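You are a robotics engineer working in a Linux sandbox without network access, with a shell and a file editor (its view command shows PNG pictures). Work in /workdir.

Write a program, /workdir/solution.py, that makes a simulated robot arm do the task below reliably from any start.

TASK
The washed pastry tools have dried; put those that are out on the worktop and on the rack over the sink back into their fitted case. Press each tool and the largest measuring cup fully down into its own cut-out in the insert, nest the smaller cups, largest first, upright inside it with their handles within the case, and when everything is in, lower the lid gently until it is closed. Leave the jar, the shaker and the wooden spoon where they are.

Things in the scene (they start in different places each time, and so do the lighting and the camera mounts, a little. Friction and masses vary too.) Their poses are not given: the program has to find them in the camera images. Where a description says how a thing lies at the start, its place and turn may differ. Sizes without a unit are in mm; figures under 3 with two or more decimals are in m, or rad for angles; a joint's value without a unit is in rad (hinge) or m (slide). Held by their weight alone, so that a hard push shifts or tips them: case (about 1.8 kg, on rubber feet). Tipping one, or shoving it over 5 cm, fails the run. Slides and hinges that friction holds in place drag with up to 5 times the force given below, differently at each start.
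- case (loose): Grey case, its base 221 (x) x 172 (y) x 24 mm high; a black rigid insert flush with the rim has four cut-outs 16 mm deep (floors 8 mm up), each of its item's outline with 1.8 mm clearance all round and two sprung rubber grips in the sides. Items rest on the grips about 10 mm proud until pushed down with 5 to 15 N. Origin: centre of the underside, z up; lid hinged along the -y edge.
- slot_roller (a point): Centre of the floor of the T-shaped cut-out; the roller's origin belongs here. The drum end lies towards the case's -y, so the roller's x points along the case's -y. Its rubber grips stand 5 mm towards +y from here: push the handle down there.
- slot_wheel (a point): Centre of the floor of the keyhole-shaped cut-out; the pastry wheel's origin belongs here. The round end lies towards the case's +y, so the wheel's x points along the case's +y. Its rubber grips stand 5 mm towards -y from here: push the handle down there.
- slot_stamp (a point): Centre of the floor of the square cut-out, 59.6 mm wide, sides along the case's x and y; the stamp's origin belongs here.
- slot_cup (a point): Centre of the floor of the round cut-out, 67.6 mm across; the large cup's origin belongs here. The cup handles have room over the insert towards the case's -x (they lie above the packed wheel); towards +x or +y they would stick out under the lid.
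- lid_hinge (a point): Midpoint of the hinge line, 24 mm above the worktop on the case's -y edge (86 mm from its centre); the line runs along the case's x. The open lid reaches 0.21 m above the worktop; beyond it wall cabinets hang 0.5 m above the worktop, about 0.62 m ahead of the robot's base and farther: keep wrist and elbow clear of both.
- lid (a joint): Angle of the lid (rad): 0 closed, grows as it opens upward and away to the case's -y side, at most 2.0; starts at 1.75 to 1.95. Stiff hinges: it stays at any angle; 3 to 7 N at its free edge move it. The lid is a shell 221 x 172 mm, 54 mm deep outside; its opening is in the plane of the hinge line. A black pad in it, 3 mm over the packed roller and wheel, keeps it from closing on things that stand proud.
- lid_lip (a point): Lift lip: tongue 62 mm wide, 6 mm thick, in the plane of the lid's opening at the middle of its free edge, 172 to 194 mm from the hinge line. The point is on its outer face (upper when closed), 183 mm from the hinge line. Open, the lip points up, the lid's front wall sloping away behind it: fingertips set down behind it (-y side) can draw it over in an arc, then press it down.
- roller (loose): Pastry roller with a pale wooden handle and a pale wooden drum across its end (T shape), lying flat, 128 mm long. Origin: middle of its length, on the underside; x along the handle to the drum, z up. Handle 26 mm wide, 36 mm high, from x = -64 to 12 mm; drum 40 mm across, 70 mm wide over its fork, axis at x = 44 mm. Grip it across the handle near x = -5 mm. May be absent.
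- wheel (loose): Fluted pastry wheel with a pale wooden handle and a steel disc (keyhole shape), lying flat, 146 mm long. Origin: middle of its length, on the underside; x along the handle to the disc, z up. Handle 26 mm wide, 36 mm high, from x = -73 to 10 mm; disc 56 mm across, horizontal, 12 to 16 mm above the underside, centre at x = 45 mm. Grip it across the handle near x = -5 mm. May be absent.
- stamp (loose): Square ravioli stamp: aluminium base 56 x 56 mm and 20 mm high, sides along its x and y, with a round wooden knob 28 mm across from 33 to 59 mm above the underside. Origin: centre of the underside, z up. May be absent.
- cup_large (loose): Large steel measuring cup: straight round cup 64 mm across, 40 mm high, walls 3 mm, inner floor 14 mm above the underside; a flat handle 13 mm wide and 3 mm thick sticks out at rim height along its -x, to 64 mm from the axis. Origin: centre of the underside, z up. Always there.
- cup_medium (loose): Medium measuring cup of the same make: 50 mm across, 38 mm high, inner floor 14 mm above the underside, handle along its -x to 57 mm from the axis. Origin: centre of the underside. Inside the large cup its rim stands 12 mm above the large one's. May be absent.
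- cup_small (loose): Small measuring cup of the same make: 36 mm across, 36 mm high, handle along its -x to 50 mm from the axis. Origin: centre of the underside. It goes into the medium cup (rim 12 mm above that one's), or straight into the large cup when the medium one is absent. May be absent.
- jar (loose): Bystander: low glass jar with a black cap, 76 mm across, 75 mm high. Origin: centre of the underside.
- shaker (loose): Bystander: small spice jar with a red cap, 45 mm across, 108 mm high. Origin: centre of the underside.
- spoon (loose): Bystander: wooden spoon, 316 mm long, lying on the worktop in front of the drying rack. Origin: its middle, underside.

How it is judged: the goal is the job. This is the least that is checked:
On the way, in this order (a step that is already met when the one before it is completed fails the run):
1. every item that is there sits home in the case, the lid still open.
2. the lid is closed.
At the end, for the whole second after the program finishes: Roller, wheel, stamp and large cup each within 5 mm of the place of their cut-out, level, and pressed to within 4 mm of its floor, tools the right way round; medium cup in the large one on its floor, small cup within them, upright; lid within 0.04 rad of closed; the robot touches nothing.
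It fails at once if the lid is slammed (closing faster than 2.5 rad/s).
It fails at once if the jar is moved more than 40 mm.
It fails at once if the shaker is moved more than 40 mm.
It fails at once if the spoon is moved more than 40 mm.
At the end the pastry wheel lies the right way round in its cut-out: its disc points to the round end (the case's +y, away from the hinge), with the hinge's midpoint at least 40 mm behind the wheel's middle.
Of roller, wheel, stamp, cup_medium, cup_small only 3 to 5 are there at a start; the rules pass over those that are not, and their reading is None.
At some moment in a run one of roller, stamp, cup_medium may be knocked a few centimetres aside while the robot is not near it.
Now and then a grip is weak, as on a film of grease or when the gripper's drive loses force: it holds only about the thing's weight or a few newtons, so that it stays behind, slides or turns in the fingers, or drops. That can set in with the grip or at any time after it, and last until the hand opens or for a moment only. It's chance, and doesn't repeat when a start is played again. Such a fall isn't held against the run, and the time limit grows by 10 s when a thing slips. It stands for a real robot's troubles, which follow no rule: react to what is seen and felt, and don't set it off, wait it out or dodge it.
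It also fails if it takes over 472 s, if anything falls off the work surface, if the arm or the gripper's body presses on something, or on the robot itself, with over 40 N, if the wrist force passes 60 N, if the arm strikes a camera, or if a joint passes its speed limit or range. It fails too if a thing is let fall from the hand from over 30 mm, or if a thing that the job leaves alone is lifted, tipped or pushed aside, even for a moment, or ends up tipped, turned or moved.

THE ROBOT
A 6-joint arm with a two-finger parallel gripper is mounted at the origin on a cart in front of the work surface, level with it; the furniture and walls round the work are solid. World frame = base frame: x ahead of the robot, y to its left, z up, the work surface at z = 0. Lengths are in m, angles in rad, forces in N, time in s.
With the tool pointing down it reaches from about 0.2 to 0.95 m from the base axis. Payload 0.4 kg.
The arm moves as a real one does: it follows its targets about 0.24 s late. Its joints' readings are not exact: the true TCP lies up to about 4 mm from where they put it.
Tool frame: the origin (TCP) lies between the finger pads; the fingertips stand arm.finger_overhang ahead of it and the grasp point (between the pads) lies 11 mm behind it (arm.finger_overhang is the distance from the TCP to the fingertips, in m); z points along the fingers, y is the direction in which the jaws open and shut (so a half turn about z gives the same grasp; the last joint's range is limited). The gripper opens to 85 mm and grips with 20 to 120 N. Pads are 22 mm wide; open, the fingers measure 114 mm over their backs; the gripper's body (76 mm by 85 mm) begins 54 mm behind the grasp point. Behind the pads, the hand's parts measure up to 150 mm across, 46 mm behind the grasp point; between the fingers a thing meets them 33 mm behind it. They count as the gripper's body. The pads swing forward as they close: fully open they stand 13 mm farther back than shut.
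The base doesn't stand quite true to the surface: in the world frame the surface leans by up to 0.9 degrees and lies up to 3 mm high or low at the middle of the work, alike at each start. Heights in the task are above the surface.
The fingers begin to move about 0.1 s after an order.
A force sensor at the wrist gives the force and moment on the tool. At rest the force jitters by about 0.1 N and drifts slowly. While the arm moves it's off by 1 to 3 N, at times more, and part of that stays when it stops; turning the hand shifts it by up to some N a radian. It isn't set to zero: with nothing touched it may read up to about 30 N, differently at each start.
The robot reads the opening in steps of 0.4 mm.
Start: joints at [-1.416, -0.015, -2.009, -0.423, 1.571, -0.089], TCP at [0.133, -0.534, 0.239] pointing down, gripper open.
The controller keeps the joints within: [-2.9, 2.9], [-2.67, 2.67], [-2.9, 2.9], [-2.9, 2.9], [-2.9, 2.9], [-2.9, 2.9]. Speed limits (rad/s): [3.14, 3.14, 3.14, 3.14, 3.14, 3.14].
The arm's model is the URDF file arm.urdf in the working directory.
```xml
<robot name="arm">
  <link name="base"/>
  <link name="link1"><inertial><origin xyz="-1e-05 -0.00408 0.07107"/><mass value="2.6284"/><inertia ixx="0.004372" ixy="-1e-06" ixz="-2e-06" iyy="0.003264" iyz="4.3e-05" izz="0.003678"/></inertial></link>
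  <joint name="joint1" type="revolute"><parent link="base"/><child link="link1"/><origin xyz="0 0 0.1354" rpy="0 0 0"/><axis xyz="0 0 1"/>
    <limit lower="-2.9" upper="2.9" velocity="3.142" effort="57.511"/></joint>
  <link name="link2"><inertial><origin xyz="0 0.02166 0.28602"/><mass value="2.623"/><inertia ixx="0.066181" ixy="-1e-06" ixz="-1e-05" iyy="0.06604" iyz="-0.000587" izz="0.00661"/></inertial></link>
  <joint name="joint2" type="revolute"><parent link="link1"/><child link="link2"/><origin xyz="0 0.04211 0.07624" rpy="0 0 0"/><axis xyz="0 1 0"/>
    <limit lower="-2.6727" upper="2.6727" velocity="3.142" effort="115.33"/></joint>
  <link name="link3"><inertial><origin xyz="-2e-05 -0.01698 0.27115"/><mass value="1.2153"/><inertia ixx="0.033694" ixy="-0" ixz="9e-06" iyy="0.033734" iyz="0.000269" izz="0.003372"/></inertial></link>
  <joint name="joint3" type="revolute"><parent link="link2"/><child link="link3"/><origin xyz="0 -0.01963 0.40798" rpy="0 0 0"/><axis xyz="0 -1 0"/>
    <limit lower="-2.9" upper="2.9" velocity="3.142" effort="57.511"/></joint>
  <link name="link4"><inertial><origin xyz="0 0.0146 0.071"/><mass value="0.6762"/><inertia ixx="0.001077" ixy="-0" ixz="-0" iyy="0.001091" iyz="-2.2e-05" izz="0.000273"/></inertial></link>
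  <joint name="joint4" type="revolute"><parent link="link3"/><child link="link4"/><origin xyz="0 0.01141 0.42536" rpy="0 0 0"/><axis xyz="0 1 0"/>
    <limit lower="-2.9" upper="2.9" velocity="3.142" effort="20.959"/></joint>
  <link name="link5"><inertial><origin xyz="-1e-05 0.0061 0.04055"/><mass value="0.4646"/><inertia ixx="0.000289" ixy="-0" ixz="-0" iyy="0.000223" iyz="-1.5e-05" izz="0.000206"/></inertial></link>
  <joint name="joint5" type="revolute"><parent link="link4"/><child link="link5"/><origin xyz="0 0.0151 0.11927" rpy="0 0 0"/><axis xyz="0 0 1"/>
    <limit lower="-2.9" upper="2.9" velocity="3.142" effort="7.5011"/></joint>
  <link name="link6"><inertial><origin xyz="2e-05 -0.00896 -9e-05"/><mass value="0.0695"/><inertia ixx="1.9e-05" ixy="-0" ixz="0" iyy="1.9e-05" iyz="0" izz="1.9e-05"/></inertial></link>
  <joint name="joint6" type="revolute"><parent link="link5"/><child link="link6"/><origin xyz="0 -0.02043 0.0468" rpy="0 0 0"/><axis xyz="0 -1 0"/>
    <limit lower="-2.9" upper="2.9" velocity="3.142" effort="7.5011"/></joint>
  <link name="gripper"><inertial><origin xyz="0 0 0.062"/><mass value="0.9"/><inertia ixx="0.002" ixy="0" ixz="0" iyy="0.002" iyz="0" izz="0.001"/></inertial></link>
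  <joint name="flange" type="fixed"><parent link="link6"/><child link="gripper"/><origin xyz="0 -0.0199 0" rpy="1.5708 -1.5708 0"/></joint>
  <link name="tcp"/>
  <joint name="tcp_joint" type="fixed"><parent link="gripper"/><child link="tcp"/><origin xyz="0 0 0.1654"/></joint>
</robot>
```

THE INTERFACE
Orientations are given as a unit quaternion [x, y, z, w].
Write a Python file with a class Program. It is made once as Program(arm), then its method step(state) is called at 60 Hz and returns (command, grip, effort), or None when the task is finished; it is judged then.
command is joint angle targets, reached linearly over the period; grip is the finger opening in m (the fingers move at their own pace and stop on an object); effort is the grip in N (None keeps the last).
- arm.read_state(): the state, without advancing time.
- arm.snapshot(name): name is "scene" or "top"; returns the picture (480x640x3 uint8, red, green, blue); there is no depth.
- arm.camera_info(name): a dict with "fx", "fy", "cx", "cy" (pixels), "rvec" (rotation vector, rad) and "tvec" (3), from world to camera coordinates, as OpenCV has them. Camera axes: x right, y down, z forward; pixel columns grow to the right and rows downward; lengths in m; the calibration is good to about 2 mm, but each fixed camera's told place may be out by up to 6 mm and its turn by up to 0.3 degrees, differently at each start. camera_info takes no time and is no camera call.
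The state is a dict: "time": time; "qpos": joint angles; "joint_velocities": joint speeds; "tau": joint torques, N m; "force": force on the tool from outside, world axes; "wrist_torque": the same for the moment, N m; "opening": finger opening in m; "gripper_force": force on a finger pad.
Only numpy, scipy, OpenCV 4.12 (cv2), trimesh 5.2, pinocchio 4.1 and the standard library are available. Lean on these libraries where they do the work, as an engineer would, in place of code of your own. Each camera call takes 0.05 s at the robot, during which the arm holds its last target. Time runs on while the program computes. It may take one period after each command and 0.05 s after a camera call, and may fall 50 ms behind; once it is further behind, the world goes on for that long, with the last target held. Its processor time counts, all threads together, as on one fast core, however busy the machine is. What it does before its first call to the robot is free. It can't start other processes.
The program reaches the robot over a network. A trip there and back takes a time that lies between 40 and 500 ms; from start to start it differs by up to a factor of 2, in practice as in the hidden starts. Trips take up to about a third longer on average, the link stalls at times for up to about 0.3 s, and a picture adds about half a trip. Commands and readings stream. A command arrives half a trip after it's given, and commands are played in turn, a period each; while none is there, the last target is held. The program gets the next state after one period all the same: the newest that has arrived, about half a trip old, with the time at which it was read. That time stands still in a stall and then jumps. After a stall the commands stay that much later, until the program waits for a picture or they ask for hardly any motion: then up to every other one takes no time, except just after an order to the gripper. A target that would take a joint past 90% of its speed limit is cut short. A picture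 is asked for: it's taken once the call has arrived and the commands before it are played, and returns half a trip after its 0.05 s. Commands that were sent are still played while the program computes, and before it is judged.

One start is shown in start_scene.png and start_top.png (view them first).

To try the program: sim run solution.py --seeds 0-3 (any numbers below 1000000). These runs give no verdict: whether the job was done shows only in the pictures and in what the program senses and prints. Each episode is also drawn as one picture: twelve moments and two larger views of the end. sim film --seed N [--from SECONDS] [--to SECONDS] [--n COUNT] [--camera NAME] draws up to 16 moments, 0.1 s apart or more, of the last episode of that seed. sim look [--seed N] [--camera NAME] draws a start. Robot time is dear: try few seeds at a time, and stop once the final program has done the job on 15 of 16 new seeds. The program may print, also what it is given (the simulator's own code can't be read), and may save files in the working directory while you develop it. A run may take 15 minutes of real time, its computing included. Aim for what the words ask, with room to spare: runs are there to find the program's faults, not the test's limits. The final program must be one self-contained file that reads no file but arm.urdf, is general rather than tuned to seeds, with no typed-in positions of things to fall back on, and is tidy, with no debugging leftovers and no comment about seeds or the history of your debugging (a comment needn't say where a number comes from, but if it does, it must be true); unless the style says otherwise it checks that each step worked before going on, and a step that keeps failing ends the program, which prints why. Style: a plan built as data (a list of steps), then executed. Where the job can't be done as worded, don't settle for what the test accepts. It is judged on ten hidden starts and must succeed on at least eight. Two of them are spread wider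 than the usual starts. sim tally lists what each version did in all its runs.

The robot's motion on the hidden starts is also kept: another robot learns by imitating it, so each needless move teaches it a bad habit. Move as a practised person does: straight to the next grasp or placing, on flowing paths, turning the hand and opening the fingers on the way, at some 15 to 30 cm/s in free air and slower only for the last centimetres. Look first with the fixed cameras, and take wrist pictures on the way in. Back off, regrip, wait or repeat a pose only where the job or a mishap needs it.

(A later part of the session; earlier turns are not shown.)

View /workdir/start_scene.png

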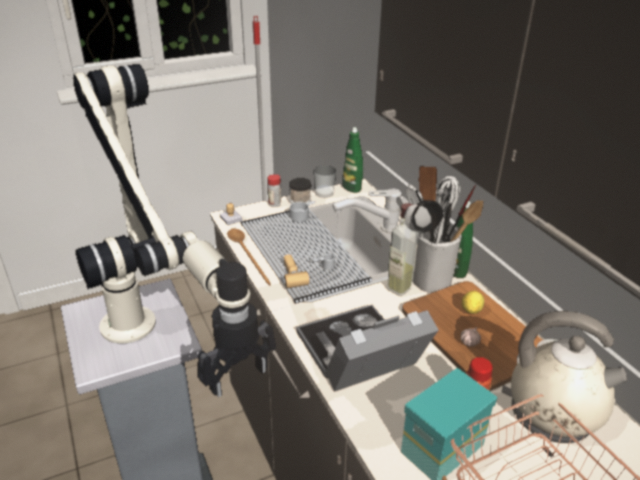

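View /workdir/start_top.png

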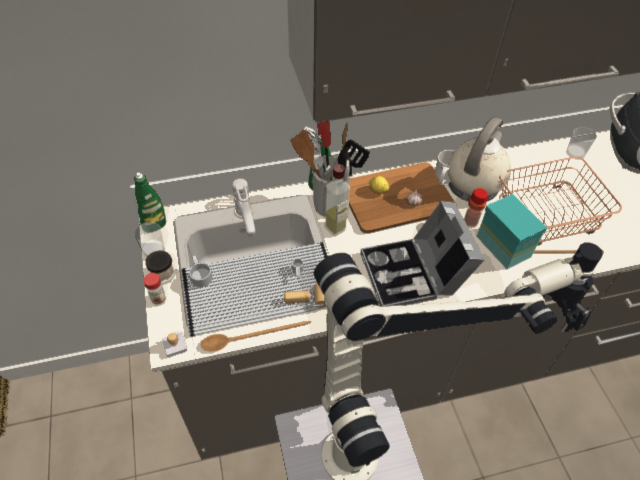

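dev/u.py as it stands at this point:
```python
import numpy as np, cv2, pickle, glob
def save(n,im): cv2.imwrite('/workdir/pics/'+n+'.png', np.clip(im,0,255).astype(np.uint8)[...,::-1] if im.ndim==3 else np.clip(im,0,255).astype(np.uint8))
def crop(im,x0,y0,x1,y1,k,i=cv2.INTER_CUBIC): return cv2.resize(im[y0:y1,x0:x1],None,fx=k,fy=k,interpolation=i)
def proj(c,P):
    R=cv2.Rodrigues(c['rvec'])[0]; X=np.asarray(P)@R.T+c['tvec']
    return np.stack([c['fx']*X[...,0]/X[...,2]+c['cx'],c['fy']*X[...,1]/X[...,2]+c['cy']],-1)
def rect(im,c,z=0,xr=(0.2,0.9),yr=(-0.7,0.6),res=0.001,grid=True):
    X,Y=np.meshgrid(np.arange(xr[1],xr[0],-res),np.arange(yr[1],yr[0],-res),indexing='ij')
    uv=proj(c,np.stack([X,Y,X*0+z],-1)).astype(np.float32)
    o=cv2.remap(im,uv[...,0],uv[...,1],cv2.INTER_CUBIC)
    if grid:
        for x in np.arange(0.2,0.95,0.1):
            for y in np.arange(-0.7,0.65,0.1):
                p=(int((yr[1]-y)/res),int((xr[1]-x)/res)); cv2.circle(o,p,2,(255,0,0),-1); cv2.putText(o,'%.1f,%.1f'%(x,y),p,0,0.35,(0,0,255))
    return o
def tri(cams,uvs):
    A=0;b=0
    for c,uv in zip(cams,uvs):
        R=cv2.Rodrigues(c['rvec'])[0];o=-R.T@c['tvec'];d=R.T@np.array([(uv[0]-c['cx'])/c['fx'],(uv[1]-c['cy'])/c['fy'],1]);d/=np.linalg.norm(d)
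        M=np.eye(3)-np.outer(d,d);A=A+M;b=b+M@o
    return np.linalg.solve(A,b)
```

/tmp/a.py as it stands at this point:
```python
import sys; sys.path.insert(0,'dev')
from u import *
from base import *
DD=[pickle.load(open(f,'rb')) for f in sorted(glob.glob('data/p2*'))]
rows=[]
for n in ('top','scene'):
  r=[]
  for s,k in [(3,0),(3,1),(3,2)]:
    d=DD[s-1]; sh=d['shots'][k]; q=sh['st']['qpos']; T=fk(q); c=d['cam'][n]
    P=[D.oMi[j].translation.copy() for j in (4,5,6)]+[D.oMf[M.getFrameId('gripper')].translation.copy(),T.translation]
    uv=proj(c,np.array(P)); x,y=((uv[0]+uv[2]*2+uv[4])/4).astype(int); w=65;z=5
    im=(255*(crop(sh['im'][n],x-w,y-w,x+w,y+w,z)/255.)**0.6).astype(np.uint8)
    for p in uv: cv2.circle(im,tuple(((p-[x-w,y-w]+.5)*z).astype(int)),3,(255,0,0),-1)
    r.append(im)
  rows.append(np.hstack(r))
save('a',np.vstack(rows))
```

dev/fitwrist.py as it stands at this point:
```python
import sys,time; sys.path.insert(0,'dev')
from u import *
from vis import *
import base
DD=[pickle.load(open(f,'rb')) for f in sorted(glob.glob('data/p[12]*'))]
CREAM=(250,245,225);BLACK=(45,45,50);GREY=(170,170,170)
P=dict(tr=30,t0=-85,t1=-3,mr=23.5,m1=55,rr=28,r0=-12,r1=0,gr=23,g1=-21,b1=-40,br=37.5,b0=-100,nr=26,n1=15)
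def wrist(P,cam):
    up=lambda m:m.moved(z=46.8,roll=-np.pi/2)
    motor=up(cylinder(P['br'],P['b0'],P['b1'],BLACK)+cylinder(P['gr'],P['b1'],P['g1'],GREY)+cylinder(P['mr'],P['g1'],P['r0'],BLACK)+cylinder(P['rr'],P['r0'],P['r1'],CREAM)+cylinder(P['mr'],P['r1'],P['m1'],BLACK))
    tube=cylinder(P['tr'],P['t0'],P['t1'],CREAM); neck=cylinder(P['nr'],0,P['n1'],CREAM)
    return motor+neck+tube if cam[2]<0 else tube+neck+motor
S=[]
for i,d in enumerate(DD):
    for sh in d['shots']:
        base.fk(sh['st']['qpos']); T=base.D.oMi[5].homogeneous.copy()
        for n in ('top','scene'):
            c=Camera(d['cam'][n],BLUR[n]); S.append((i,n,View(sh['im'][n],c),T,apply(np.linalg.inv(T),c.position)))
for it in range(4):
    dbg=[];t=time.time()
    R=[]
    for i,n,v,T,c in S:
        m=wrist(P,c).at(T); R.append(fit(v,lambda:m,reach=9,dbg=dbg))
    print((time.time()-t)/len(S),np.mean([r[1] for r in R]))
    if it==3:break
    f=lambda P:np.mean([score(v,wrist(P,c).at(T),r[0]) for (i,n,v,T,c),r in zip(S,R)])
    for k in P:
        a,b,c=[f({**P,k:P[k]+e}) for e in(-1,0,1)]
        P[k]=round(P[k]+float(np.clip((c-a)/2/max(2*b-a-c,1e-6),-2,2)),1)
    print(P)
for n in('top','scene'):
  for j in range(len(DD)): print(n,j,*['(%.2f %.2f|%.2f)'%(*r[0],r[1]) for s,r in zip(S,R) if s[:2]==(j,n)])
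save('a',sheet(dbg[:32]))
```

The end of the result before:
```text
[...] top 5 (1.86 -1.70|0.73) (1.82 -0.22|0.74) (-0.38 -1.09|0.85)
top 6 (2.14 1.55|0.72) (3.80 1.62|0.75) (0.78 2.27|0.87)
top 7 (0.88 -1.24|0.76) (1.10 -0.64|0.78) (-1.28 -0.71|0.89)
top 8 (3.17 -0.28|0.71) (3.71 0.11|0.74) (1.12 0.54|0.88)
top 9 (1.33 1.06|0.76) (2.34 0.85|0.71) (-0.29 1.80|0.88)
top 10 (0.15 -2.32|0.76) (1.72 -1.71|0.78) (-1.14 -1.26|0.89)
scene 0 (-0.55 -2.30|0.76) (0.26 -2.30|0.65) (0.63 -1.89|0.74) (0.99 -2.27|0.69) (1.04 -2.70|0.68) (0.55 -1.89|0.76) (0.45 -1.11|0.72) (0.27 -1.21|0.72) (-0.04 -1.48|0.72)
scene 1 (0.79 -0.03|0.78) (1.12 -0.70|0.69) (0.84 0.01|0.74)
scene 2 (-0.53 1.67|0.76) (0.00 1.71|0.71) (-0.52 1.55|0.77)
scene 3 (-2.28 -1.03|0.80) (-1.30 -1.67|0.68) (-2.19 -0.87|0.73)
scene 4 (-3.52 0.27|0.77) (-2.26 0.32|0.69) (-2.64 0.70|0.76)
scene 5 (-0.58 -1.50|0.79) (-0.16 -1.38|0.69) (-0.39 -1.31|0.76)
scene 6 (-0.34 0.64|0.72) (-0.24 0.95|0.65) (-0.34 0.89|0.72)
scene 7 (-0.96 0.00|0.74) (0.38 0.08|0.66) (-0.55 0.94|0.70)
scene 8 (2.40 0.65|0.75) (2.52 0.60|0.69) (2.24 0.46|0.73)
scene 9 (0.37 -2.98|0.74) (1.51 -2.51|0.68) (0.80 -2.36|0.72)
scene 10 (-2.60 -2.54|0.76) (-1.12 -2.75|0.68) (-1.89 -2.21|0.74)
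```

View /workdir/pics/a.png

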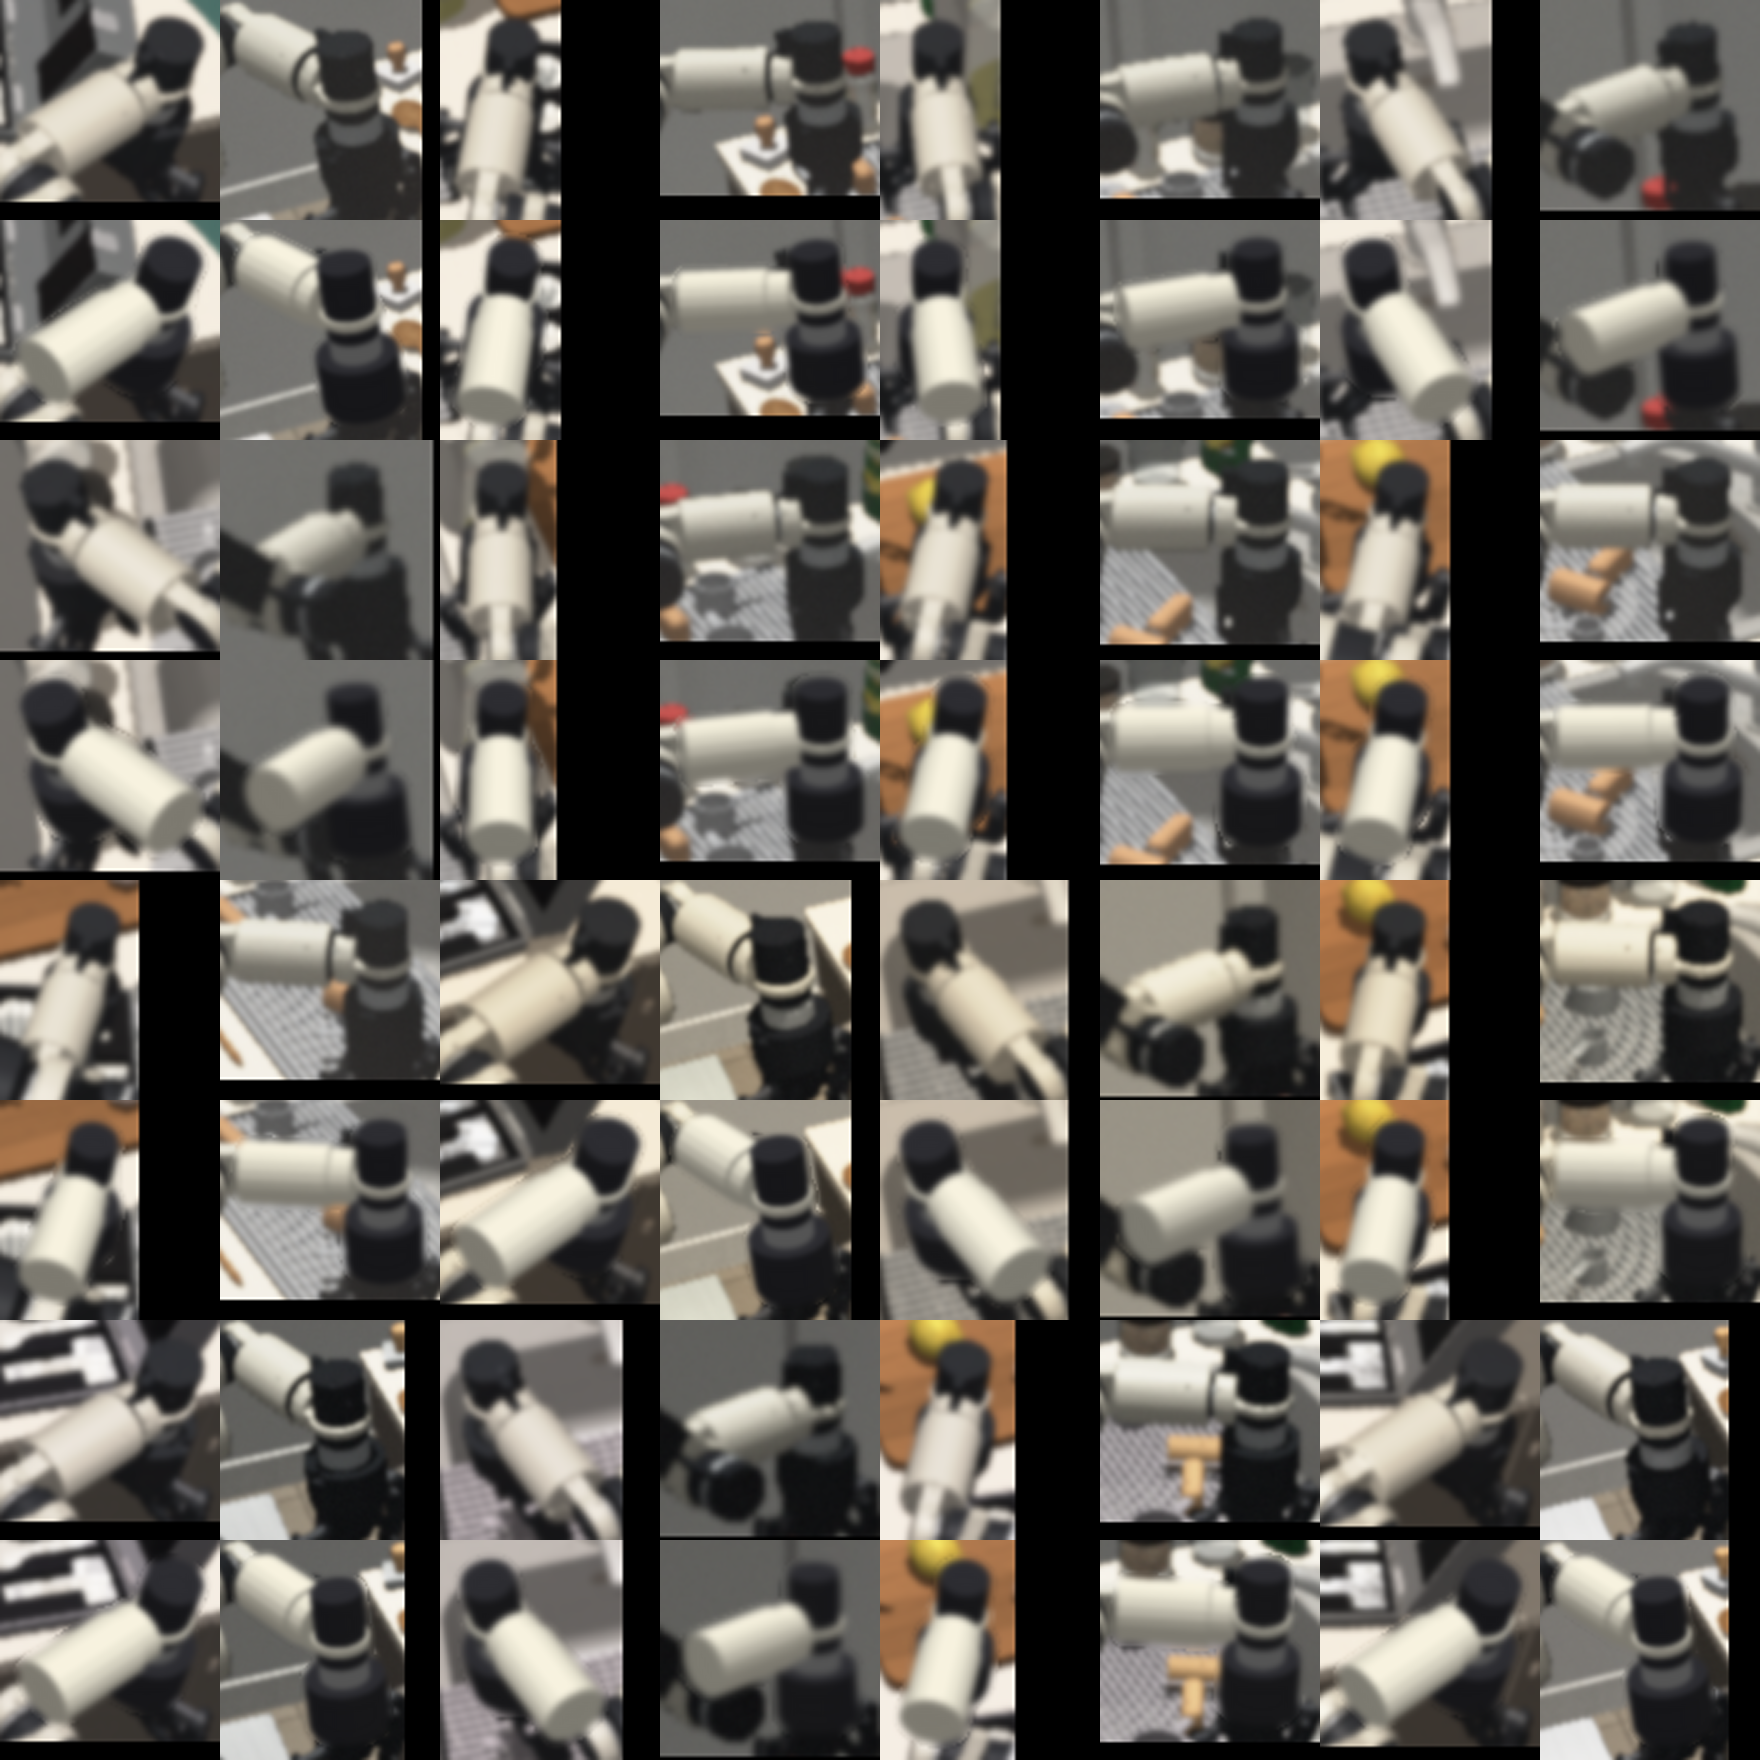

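```bash
cd /workdir; python3 - <<'E'
s=open('dev/fitwrist.py').read()
a=s.index('P=dict'); b=s.index('S=[]')
s=s[:a]+'''P={'tr': 28.7, 't0': -83.6, 't1': -3, 'mr': 22.7, 'm1': 47.0, 'rr': 25.7, 'r0': -5.0, 'r1': 3.1, 'gr': 22.5, 'g1': -20.5, 'b1': -41.8, 'br': 36.5, 'b0': -90.0, 'nr': 24, 'n1': 21.0,'n0':2,'kr':26,
 'cw':7,'c0':10,'c1':42,'ax':8,'ay':22,'ao':0,'er':27}
def wrist(P,cam):
    up=lambda m:m.moved(z=46.8,roll=-np.pi/2)
    motor=up(cylinder(P['br'],P['b0'],P['b1'],BLACK)+cylinder(P['gr'],P['b1'],P['g1'],GREY)+cylinder(P['mr'],P['g1'],P['r0'],BLACK)+cylinder(P['rr'],P['r0'],P['r1'],CREAM)+cylinder(P['mr'],P['r1'],P['m1'],BLACK))
    tube=cylinder(P['tr'],P['t0'],P['t1'],CREAM); neck=cylinder(P['nr'],P['n0'],P['n1'],CREAM)+box((-P['cw'],P['cw']),(22,P['c1']),(P['c0'],26),BLACK)
    gap=cylinder(P['kr'],P['t1'],P['n0'],BLACK)
    arm=box((P['ao']-P['ax'],P['ao']+P['ax']),(-P['ay'],P['ay']),(-105,P['t0']),CREAM)
    return motor+neck+gap+tube+arm if cam[2]<0 else arm+tube+gap+neck+motor
'''+s[b:]
s=s.replace('range(4):\n    dbg','range(8):\n    dbg').replace('it==3','it==7').replace("for k in P:\n","for k in P:\n        if k in('g1','er'):continue\n").replace('reach=9,','reach=9,rounds=4,').replace('dbg[:32]','dbg[:16]')
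open('dev/fitwrist.py','w').write(s)
E
OMP_NUM_THREADS=1 python3 dev/fitwrist.py | tail -26
```

View /workdir/pics/a.png

```text
{'tr': 28.6, 't0': -85.1, 't1': -0.5, 'mr': 23.6, 'm1': 46.9, 'rr': 26.5, 'r0': -5.6, 'r1': 4.0, 'gr': 22.5, 'g1': -20.5, 'b1': -42.1, 'br': 36.8, 'b0': -85.3, 'nr': 24.4, 'n1': 22.6, 'n0': 4.1, 'kr': 24.9, 'cw': 2.7, 'c0': 9.1, 'c1': 48.2, 'ax': 7.5, 'ay': 21.5, 'ao': 0.1, 'er': 27}
0.02512838290287898 0.8229724
{'tr': 28.6, 't0': -85.1, 't1': -0.5, 'mr': 23.6, 'm1': 46.9, 'rr': 26.5, 'r0': -5.5, 'r1': 4.0, 'gr': 22.5, 'g1': -20.5, 'b1': -42.1, 'br': 36.8, 'b0': -85.3, 'nr': 24.4, 'n1': 22.6, 'n0': 4.2, 'kr': 24.8, 'cw': 2.7, 'c0': 9.2, 'c1': 48.2, 'ax': 7.6, 'ay': 21.5, 'ao': 0.1, 'er': 27}
0.025742072325486403 0.8229132
top 0 (2.10 -1.43|0.85) (1.94 -0.83|0.84) (2.12 -0.63|0.83) (2.47 -1.96|0.86) (2.37 -2.99|0.83) (0.94 -0.76|0.82) (0.46 -0.04|0.89) (1.51 -1.20|0.91) (1.21 -0.72|0.86)
top 1 (-0.62 3.09|0.83) (0.26 2.96|0.83) (-2.17 3.34|0.93)
top 2 (3.07 -1.89|0.85) (3.39 -0.16|0.88) (0.72 -0.69|0.92)
top 3 (0.88 -2.38|0.80) (1.42 -2.01|0.79) (-0.99 -1.60|0.89)
top 4 (2.64 3.93|0.82) (4.04 3.46|0.84) (1.21 4.25|0.92)
top 5 (1.78 -1.80|0.82) (1.80 -0.32|0.83) (-0.38 -1.20|0.90)
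top 6 (2.20 1.38|0.80) (3.70 1.48|0.82) (0.80 2.08|0.91)
top 7 (0.92 -1.42|0.86) (1.07 -0.76|0.87) (-1.28 -0.88|0.93)
top 8 (3.21 -0.45|0.79) (3.66 -0.06|0.82) (1.15 0.37|0.91)
top 9 (1.21 0.87|0.83) (2.30 0.70|0.80) (-0.27 1.63|0.92)
top 10 (0.18 -2.45|0.84) (1.71 -1.85|0.85) (-1.10 -1.43|0.93)
scene 0 (-0.61 -2.60|0.83) (0.19 -2.53|0.83) (0.53 -2.13|0.81) (0.98 -2.40|0.73) (1.06 -2.89|0.68) (0.46 -2.05|0.81) (0.38 -1.35|0.81) (0.29 -1.37|0.80) (-0.06 -1.66|0.81)
scene 1 (0.81 -0.10|0.87) (1.08 -0.88|0.71) (0.89 -0.16|0.81)
scene 2 (-0.47 1.61|0.85) (-0.07 1.54|0.74) (-0.51 1.46|0.83)
scene 3 (-2.29 -1.17|0.88) (-1.30 -1.77|0.72) (-2.23 -0.98|0.81)
scene 4 (-3.49 0.19|0.85) (-2.31 0.18|0.74) (-2.66 0.57|0.82)
scene 5 (-0.53 -1.57|0.88) (-0.22 -1.53|0.73) (-0.41 -1.47|0.83)
scene 6 (-0.28 0.58|0.81) (-0.30 0.78|0.68) (-0.29 0.77|0.78)
scene 7 (-0.89 -0.01|0.83) (0.25 -0.07|0.69) (-0.50 0.69|0.77)
scene 8 (2.43 0.55|0.83) (2.42 0.45|0.72) (2.25 0.34|0.79)
scene 9 (0.39 -3.05|0.83) (1.39 -2.73|0.72) (0.78 -2.48|0.79)
scene 10 (-2.59 -2.59|0.86) (-1.16 -2.94|0.70) (-1.84 -2.33|0.81)
```

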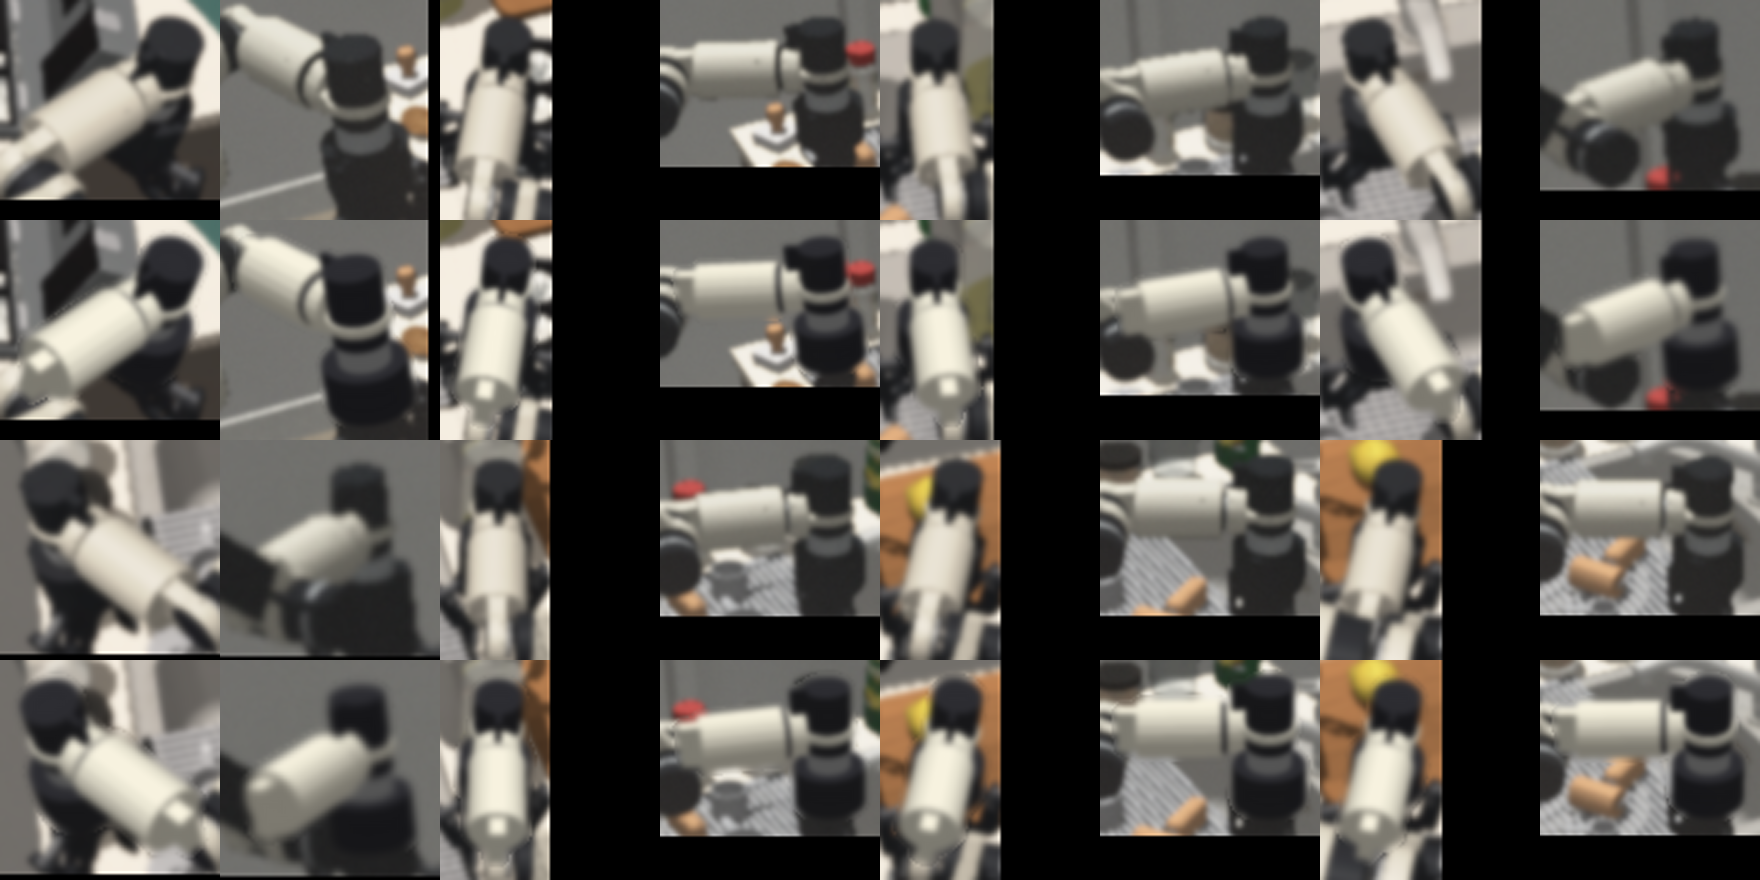

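```bash
cd /workdir; cat > /tmp/a.py <<'E'
import sys; sys.path.insert(0,'dev')
from u import *
DD=[pickle.load(open(f,'rb')) for f in sorted(glob.glob('data/p[12]*'))]
d=DD[0]
for n,sl in(('top',np.s_[0:200,480:640]),('scene',np.s_[250:480,480:640])):
    g=[cv2.GaussianBlur(s['im'][n][sl].mean(2).astype(np.float32),(0,0),1) for s in d['shots']]
    print(n,[np.round(cv2.phaseCorrelate(g[0],x)[0],2).tolist() for x in g])
# straightness of lines
from scipy.ndimage import map_coordinates as mc
def line(d,n,A,B,w=5,ridge=False):
    g=cv2.GaussianBlur(d['shots'][0]['im'][n].mean(2),(0,0),1.0)
    uv=proj(d['cam'][n],np.array([A,B])); p=np.linspace(uv[0],uv[1],600); t=uv[1]-uv[0]; nn=np.array([-t[1],t[0]])/np.hypot(*t)
    o=np.arange(-w,w,.05); q=p[:,None]+o[None,:,None]*nn
    v=mc(g,[q[...,1],q[...,0]],order=3).reshape(20,30,-1).mean(1)
    r=o[np.abs(np.gradient(v,axis=1)).argmax(1)]
    print(uv.round().ravel(),np.round(r-np.median(r),2))
np.set_printoptions(linewidth=200,suppress=True)
for d in DD[:6]: line(d,'top',[0.36,0.44,0],[0.36,-0.95,0],7)
for d in DD[:6]: line(d,'scene',[0.355,0.44,0],[0.355,-0.6,0],8)
save('a',np.hstack([crop(s['im']['top'],340,160,440,280,8,cv2.INTER_NEAREST) for s in DD[0]['shots'][6:8]]))
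for s in DD[0]['shots']: print(s['st']['tau'].round(2), s['st']['joint_velocities'].round(3))
E
python3 /tmp/a.py
```

View /workdir/pics/a.png

```text
top [[0.0, 0.0], [-0.0, 0.01], [0.0, 0.0], [-0.0, -0.0], [-0.0, -0.0], [-0.0, -0.0], [-0.0, 0.0], [0.0, 0.0], [0.0, -0.0]]
scene [[0.0, 0.0], [-0.0, 0.01], [-0.0, 0.01], [-0.0, 0.01], [-0.0, 0.0], [-0.0, 0.01], [-0.0, 0.01], [-0.0, 0.0], [-0.0, 0.01]]
[160. 364. 616. 263.] [-0.7  -0.55 -1.75 -0.4  -0.3  -0.2  -0.05  0.05  0.15  0.25  0.35 -6.95 -0.85 -0.95  0.6   0.85  0.95  1.05  1.15  1.25]
[157. 361. 608. 242.] [-0.17 -0.27 -3.77 -0.08 -9.02 -9.37  0.08  0.12  0.17  0.22 -9.47 -9.77 -9.77 -2.97  0.47  0.47  0.52  0.57  0.62  0.67]
[158. 362. 610. 257.] [ 0.72  0.67 -1.02  0.57  0.47  0.42  0.37  0.32  0.22  0.17  0.12 -7.27 -7.27 -2.97 -0.12 -0.17 -0.22 -0.27 -0.32 -0.42]
[162. 364. 608. 250.] [-0.82 -1.07  7.47 -0.67 -0.57 -0.52 -0.42 -0.37 -0.32 -0.22 -0.17  6.42  7.67  5.92  4.47  0.17  0.22  0.27  0.37  0.47]
[157. 371. 610. 251.] [-0.65 -0.6  -3.7  -0.4  -0.2  -0.15 -0.05  0.05  0.15  0.2   0.35 -8.6  -9.15 -3.    0.75  0.8   0.9   1.    1.1   1.2 ]
[153. 351. 606. 264.] [ 0.67  0.37 -3.97  0.42  0.37  0.27  0.22  0.17  0.07  0.02 -0.02 -5.77 -6.62  6.07 -0.27 -0.37 -0.42 -0.52 -0.57 -0.67]
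[212. 220. 369. 447.] [-7.05 -2.25 -1.15 -3.25 -0.3  -0.25 -0.2  -0.2  -0.1  -0.05  0.05  0.05  0.1   0.45  3.75  3.8   0.35  0.4   0.45  0.5 ]
[204. 222. 356. 459.] [ 0.2   0.6   0.5   0.4   0.3   0.25  0.25  0.15  0.05  0.    0.   -0.1  -0.1  -0.15 -0.2  -0.25 -0.3  -0.35 -0.4  -0.45]
[215. 218. 358. 458.] [ 0.65  0.7   0.7   0.5   0.45  0.4   0.35  0.25  0.15  0.05 -0.05 -0.05 -0.1  -0.2  -0.3  -8.25 -7.4  -0.45 -0.55 -0.6 ]
[211. 215. 360. 447.] [-0.1  -0.05 -0.05 -0.1  -0.05 -0.05 -0.05 -0.05 -0.05  0.    0.    0.05  0.    0.    0.05  0.05  0.3   3.85  0.15  0.1 ]
[207. 213. 358. 451.] [ 0.05  0.2   0.2   0.15  0.15  0.15  0.1   0.1   0.    0.    0.    0.   -0.05 -0.05 -0.1  -0.25 -0.1  -0.1  -0.15 -0.2 ]
[207. 226. 363. 464.] [ 0.65  0.95  0.75  0.6   0.45  0.35  0.35  0.25  0.15  0.05 -0.05 -0.15 -0.25 -5.8  -0.45 -0.5  -0.6  -0.7  -0.8  -0.85]
[ 0.98 -4.84 11.77 -2.15 -0.15  0.16] [ 0.001 -0.    -0.    -0.001 -0.001  0.001]
[ 0.98 -0.67 16.07 -3.43 -0.12  0.13] [ 0.002  0.001  0.    -0.001 -0.     0.   ]
[  0.96 -10.01  14.09  -3.41  -0.12  -0.12] [-0.     0.001 -0.001  0.    -0.001 -0.   ]
[  0.91 -11.75  13.95  -3.24  -0.13   0.16] [ 0.001 -0.002  0.001 -0.    -0.001 -0.001]
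[  0.93 -11.9   14.46  -2.14  -0.11  -0.15] [ 0.    -0.     0.001  0.     0.001  0.001]
[ -0.97 -10.58  13.87  -3.41   0.16  -0.16] [-0.001 -0.002  0.002 -0.002 -0.001  0.002]
[ -0.97 -13.42  14.45  -2.15   0.14  -0.13] [-0.003 -0.001 -0.    -0.001 -0.002 -0.   ]
[ -0.77 -14.29   8.64  -3.42   0.12  -0.12] [ 0.002 -0.     0.001 -0.001  0.    -0.   ]
[ -0.99 -18.02   8.07  -3.43  -0.11   0.13] [-0.001 -0.002  0.001 -0.001 -0.002  0.   ]
```

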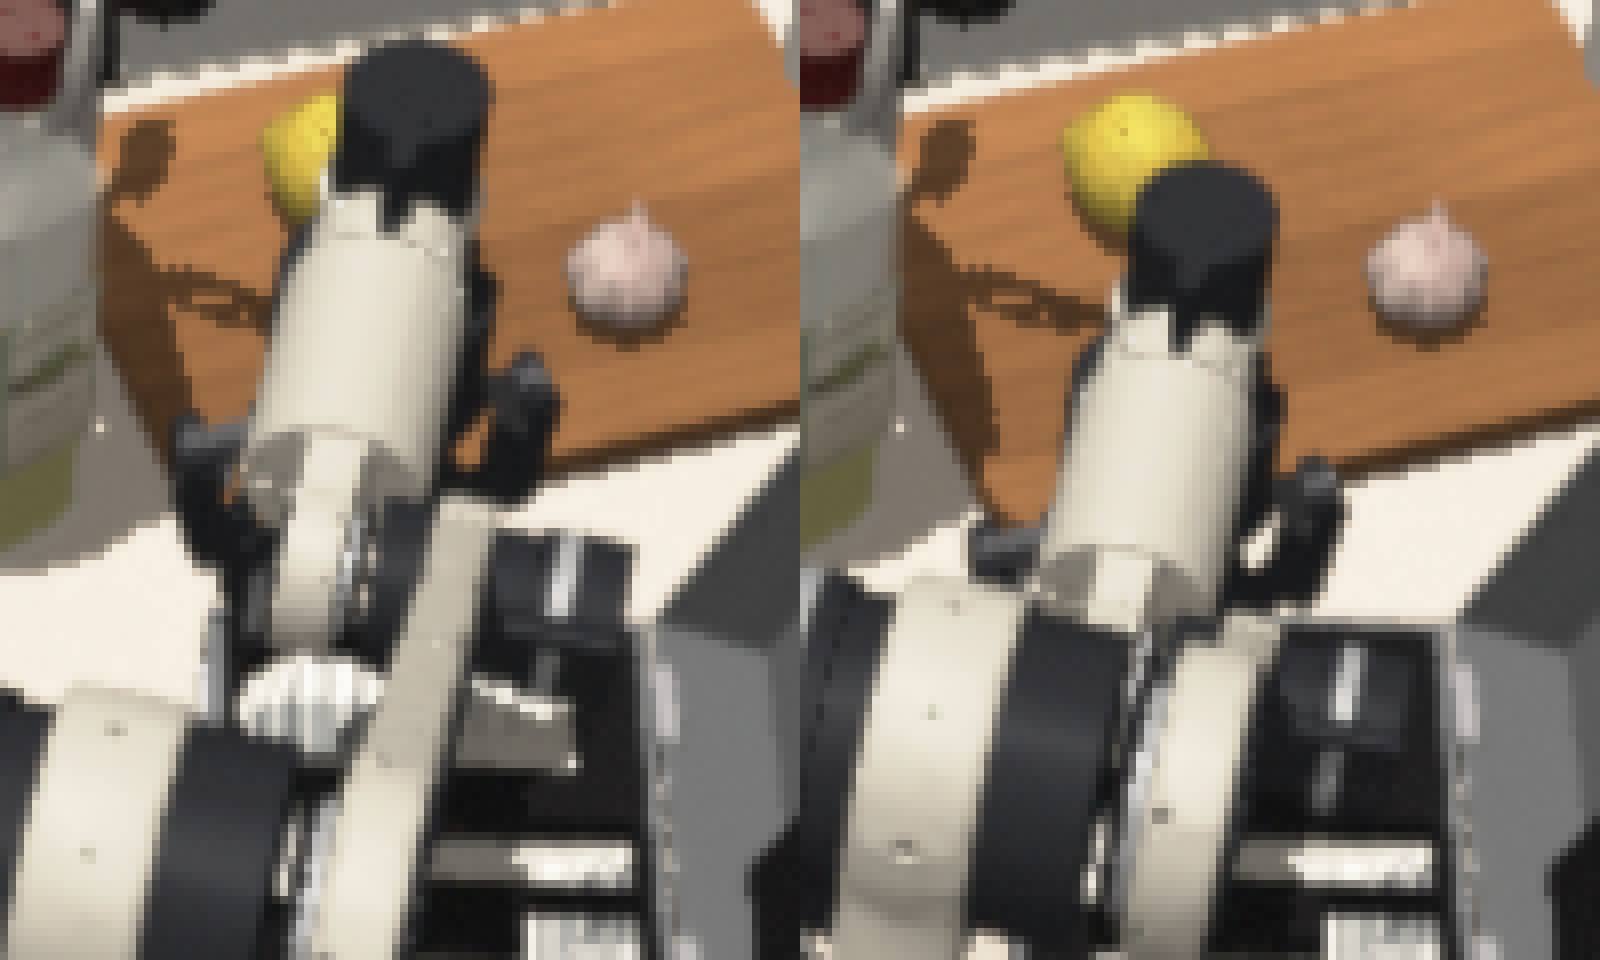

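```bash
cd /workdir; cat > /tmp/a.py <<'E'
import sys; sys.path.insert(0,'dev')
from u import *
from scipy.optimize import least_squares
from scipy import signal
np.set_printoptions(linewidth=200,suppress=True,precision=4)
DD=[pickle.load(open(f,'rb')) for f in sorted(glob.glob('data/p[12]*'))]
L=DD[0]['log']
for i in range(0,82,3): print(i,'%.3f'%L[i]['time'],(L[i]['qpos']-L[72]['cmd']),L[i]['cmd'][1]-L[72]['cmd'][1],L[i]['force']-L[0]['force'])
for d in DD:
    L=d['log'][:72]; t=np.array([l['time'] for l in L]); q=np.array([l['qpos'] for l in L]); c=np.array([l['cmd'] for l in L]); tc=np.arange(len(c))/60
    out=[]
    for j in (0,1,2):
        def f(p):
            y=signal.lsim(([1],[p[2],p[1],1]),c[:,j]-q[0,j],tc)[1]
            return np.interp(t-p[0],tc,y)+q[0,j]-q[:,j]
        r=least_squares(f,[0.2,0.15,0.003],bounds=([0,0,1e-6],[1,1,1])); out+=[*r.x,r.fun.std()]
    print(np.array(out))
L=DD[1]['log']
print([(round(l['time'],2),round(l['opening'],4)) for l in L if l['grip']<0.08][:80:4])
E
python3 /tmp/a.py
```

```text
0 0.000 [-0.2208  0.5916  0.4541 -0.1301 -0.0019  0.0797] 0.5884291929186283 [0. 0. 0.]
3 0.000 [-0.2208  0.5916  0.4541 -0.1301 -0.0019  0.0797] 0.5785111093768783 [0. 0. 0.]
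6 0.000 [-0.2208  0.5916  0.4541 -0.1301 -0.0019  0.0797] 0.557982631898109 [0. 0. 0.]
9 0.000 [-0.2208  0.5916  0.4541 -0.1301 -0.0019  0.0797] 0.5282447307063678 [0. 0. 0.]
12 0.050 [-0.2208  0.5916  0.454  -0.1301 -0.0019  0.0798] 0.4906250120290869 [ 0.0371 -0.0166  0.0197]
15 0.100 [-0.2208  0.5916  0.454  -0.1302 -0.0019  0.0798] 0.44641130091054615 [ 0.0083 -0.0848  0.0497]
18 0.150 [-0.2208  0.5915  0.454  -0.1301 -0.0019  0.0798] 0.39689850455269393 [ 0.0065  0.0466 -0.0469]
21 0.200 [-0.2208  0.5916  0.454  -0.1301 -0.0019  0.0798] 0.3434506425275733 [-0.1554 -0.0556 -0.1707]
24 0.250 [-0.2208  0.5911  0.4539 -0.1302 -0.0019  0.0798] 0.2875728616405441 [ 0.0799 -0.27   -0.283 ]
27 0.300 [-0.2208  0.5886  0.4516 -0.1323 -0.0019  0.0791] 0.2309807655299087 [-0.2289 -0.8204  0.3567]
30 0.350 [-0.2202  0.5825  0.4449 -0.1346 -0.0023  0.0771] 0.17564767109619894 [-0.2194 -0.0103  0.6417]
33 0.400 [-0.2178  0.5714  0.4326 -0.1364 -0.0019  0.0736] 0.12380854218359555 [-0.9549 -1.1316  0.5274]
36 0.450 [-0.2134  0.5542  0.4145 -0.1374 -0.0018  0.0685] 0.07790789049287994 [-0.0402 -1.0298  0.6447]
39 0.500 [-0.2069  0.5306  0.3908 -0.1376 -0.0018  0.0619] 0.04049944276308348 [-0.4371 -1.005   0.3122]
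42 0.550 [-0.1982  0.5006  0.3618 -0.1375 -0.0018  0.0541] 0.014128768609907194 [-0.4956 -0.378  -1.4972]
45 0.600 [-0.1872  0.4646  0.3289 -0.1363 -0.0018  0.0455] 0.0012371276070071158 [-1.3424 -1.0706  0.132 ]
48 0.650 [-0.1739  0.4232  0.2928 -0.1313 -0.0018  0.0366] 0.00033440664616590787 [-0.8088  0.7798  0.1329]
51 0.700 [-0.1584  0.3776  0.2549 -0.1237 -0.0018  0.0279] 0.00033440664616590787 [-1.4143 -0.4895  0.0595]
54 0.750 [-0.141   0.329   0.2167 -0.1134 -0.0016  0.02  ] 0.00033440664616590787 [-2.2838 -1.2514  0.8627]
57 0.800 [-0.1222  0.2788  0.1794 -0.1007 -0.0016  0.0132] 0.00033440664616590787 [-1.0147  0.4105 -0.8414]
60 0.850 [-0.1022  0.2289  0.1442 -0.0862 -0.0016  0.008 ] 0.00033440664616590787 [-0.1473 -0.9437  0.2224]
63 0.900 [-0.0808  0.181   0.1122 -0.0706 -0.0016  0.0043] 0.00033440664616590787 [-1.3212 -0.2594 -0.3498]
66 0.950 [-0.0607  0.1374  0.0843 -0.0552  0.0053  0.002 ] 0.00033440664616590787 [ 2.2757  0.8817 -0.8422]
69 1.000 [-0.0444  0.1004  0.0612 -0.0413  0.0038  0.0006] 0.00033440664616590787 [-0.4216  1.2237 -0.8313]
72 2.050 [-0.0008  0.0004  0.0003 -0.0001  0.0001 -0.0003] 0.0 [-0.3051  0.0353 -0.3627]
75 2.100 [-0.0008  0.0004  0.0003 -0.0001  0.0001 -0.0003] -0.004732926058437892 [-0.3119  0.1056 -0.2596]
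78 2.150 [-0.0008  0.0004  0.0003 -0.0001  0.0001 -0.0002] -0.014125793091464334 [-0.3286  0.214  -0.4214]
81 2.200 [-0.0007  0.0003  0.0003 -0.0001  0.0001 -0.0002] -0.02665245409887851 [-0.4303  0.1791 -0.3267]
[0.2667 0.1352 0.001  0.0003 0.1997 0.2003 0.0103 0.     0.2266 0.1776 0.0047 0.0003]
[0.2834 0.1173 0.0001 0.0003 0.1982 0.2018 0.0106 0.     0.2286 0.1755 0.0044 0.0002]
[0.3334 0.128  0.0005 0.0001 0.2577 0.2008 0.0103 0.     0.2953 0.1679 0.0027 0.0002]
[0.2667 0.1262 0.0009 0.0003 0.1905 0.2011 0.0105 0.     0.2167 0.1789 0.005  0.0003]
[0.31   0.1155 0.     0.0002 0.224  0.201  0.0104 0.     0.2555 0.1738 0.004  0.0002]
[0.2667 0.1262 0.0009 0.0003 0.1905 0.2011 0.0105 0.     0.2167 0.1789 0.005  0.0003]
[0.3667 0.1274 0.0006 0.0001 0.2912 0.2007 0.0102 0.     0.3356 0.1615 0.0014 0.0002]
[0.3161 0.1186 0.     0.0002 0.2318 0.2016 0.0105 0.     0.2656 0.1722 0.0036 0.0002]
[0.3174 0.1168 0.     0.0002 0.2326 0.2009 0.0103 0.     0.2657 0.1721 0.0036 0.0002]
[0.2932 0.1157 0.     0.0003 0.2069 0.2014 0.0105 0.     0.2353 0.177  0.0046 0.0002]
[0.2667 0.1262 0.0009 0.0003 0.1906 0.201  0.0104 0.     0.2167 0.1789 0.005  0.0003]
[(5.02, 0.085), (5.08, 0.085), (5.15, 0.085), (5.22, 0.085), (5.28, 0.085), (5.35, 0.085), (5.42, 0.085), (5.48, 0.0774), (5.55, 0.0682), (5.62, 0.0587), (5.68, 0.0487), (5.75, 0.0383), (5.82, 0.0303), (5.88, 0.0299), (5.95, 0.0299), (6.02, 0.0299), (6.08, 0.0299), (6.15, 0.0299), (6.22, 0.0299), (6.28, 0.0299)]
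```

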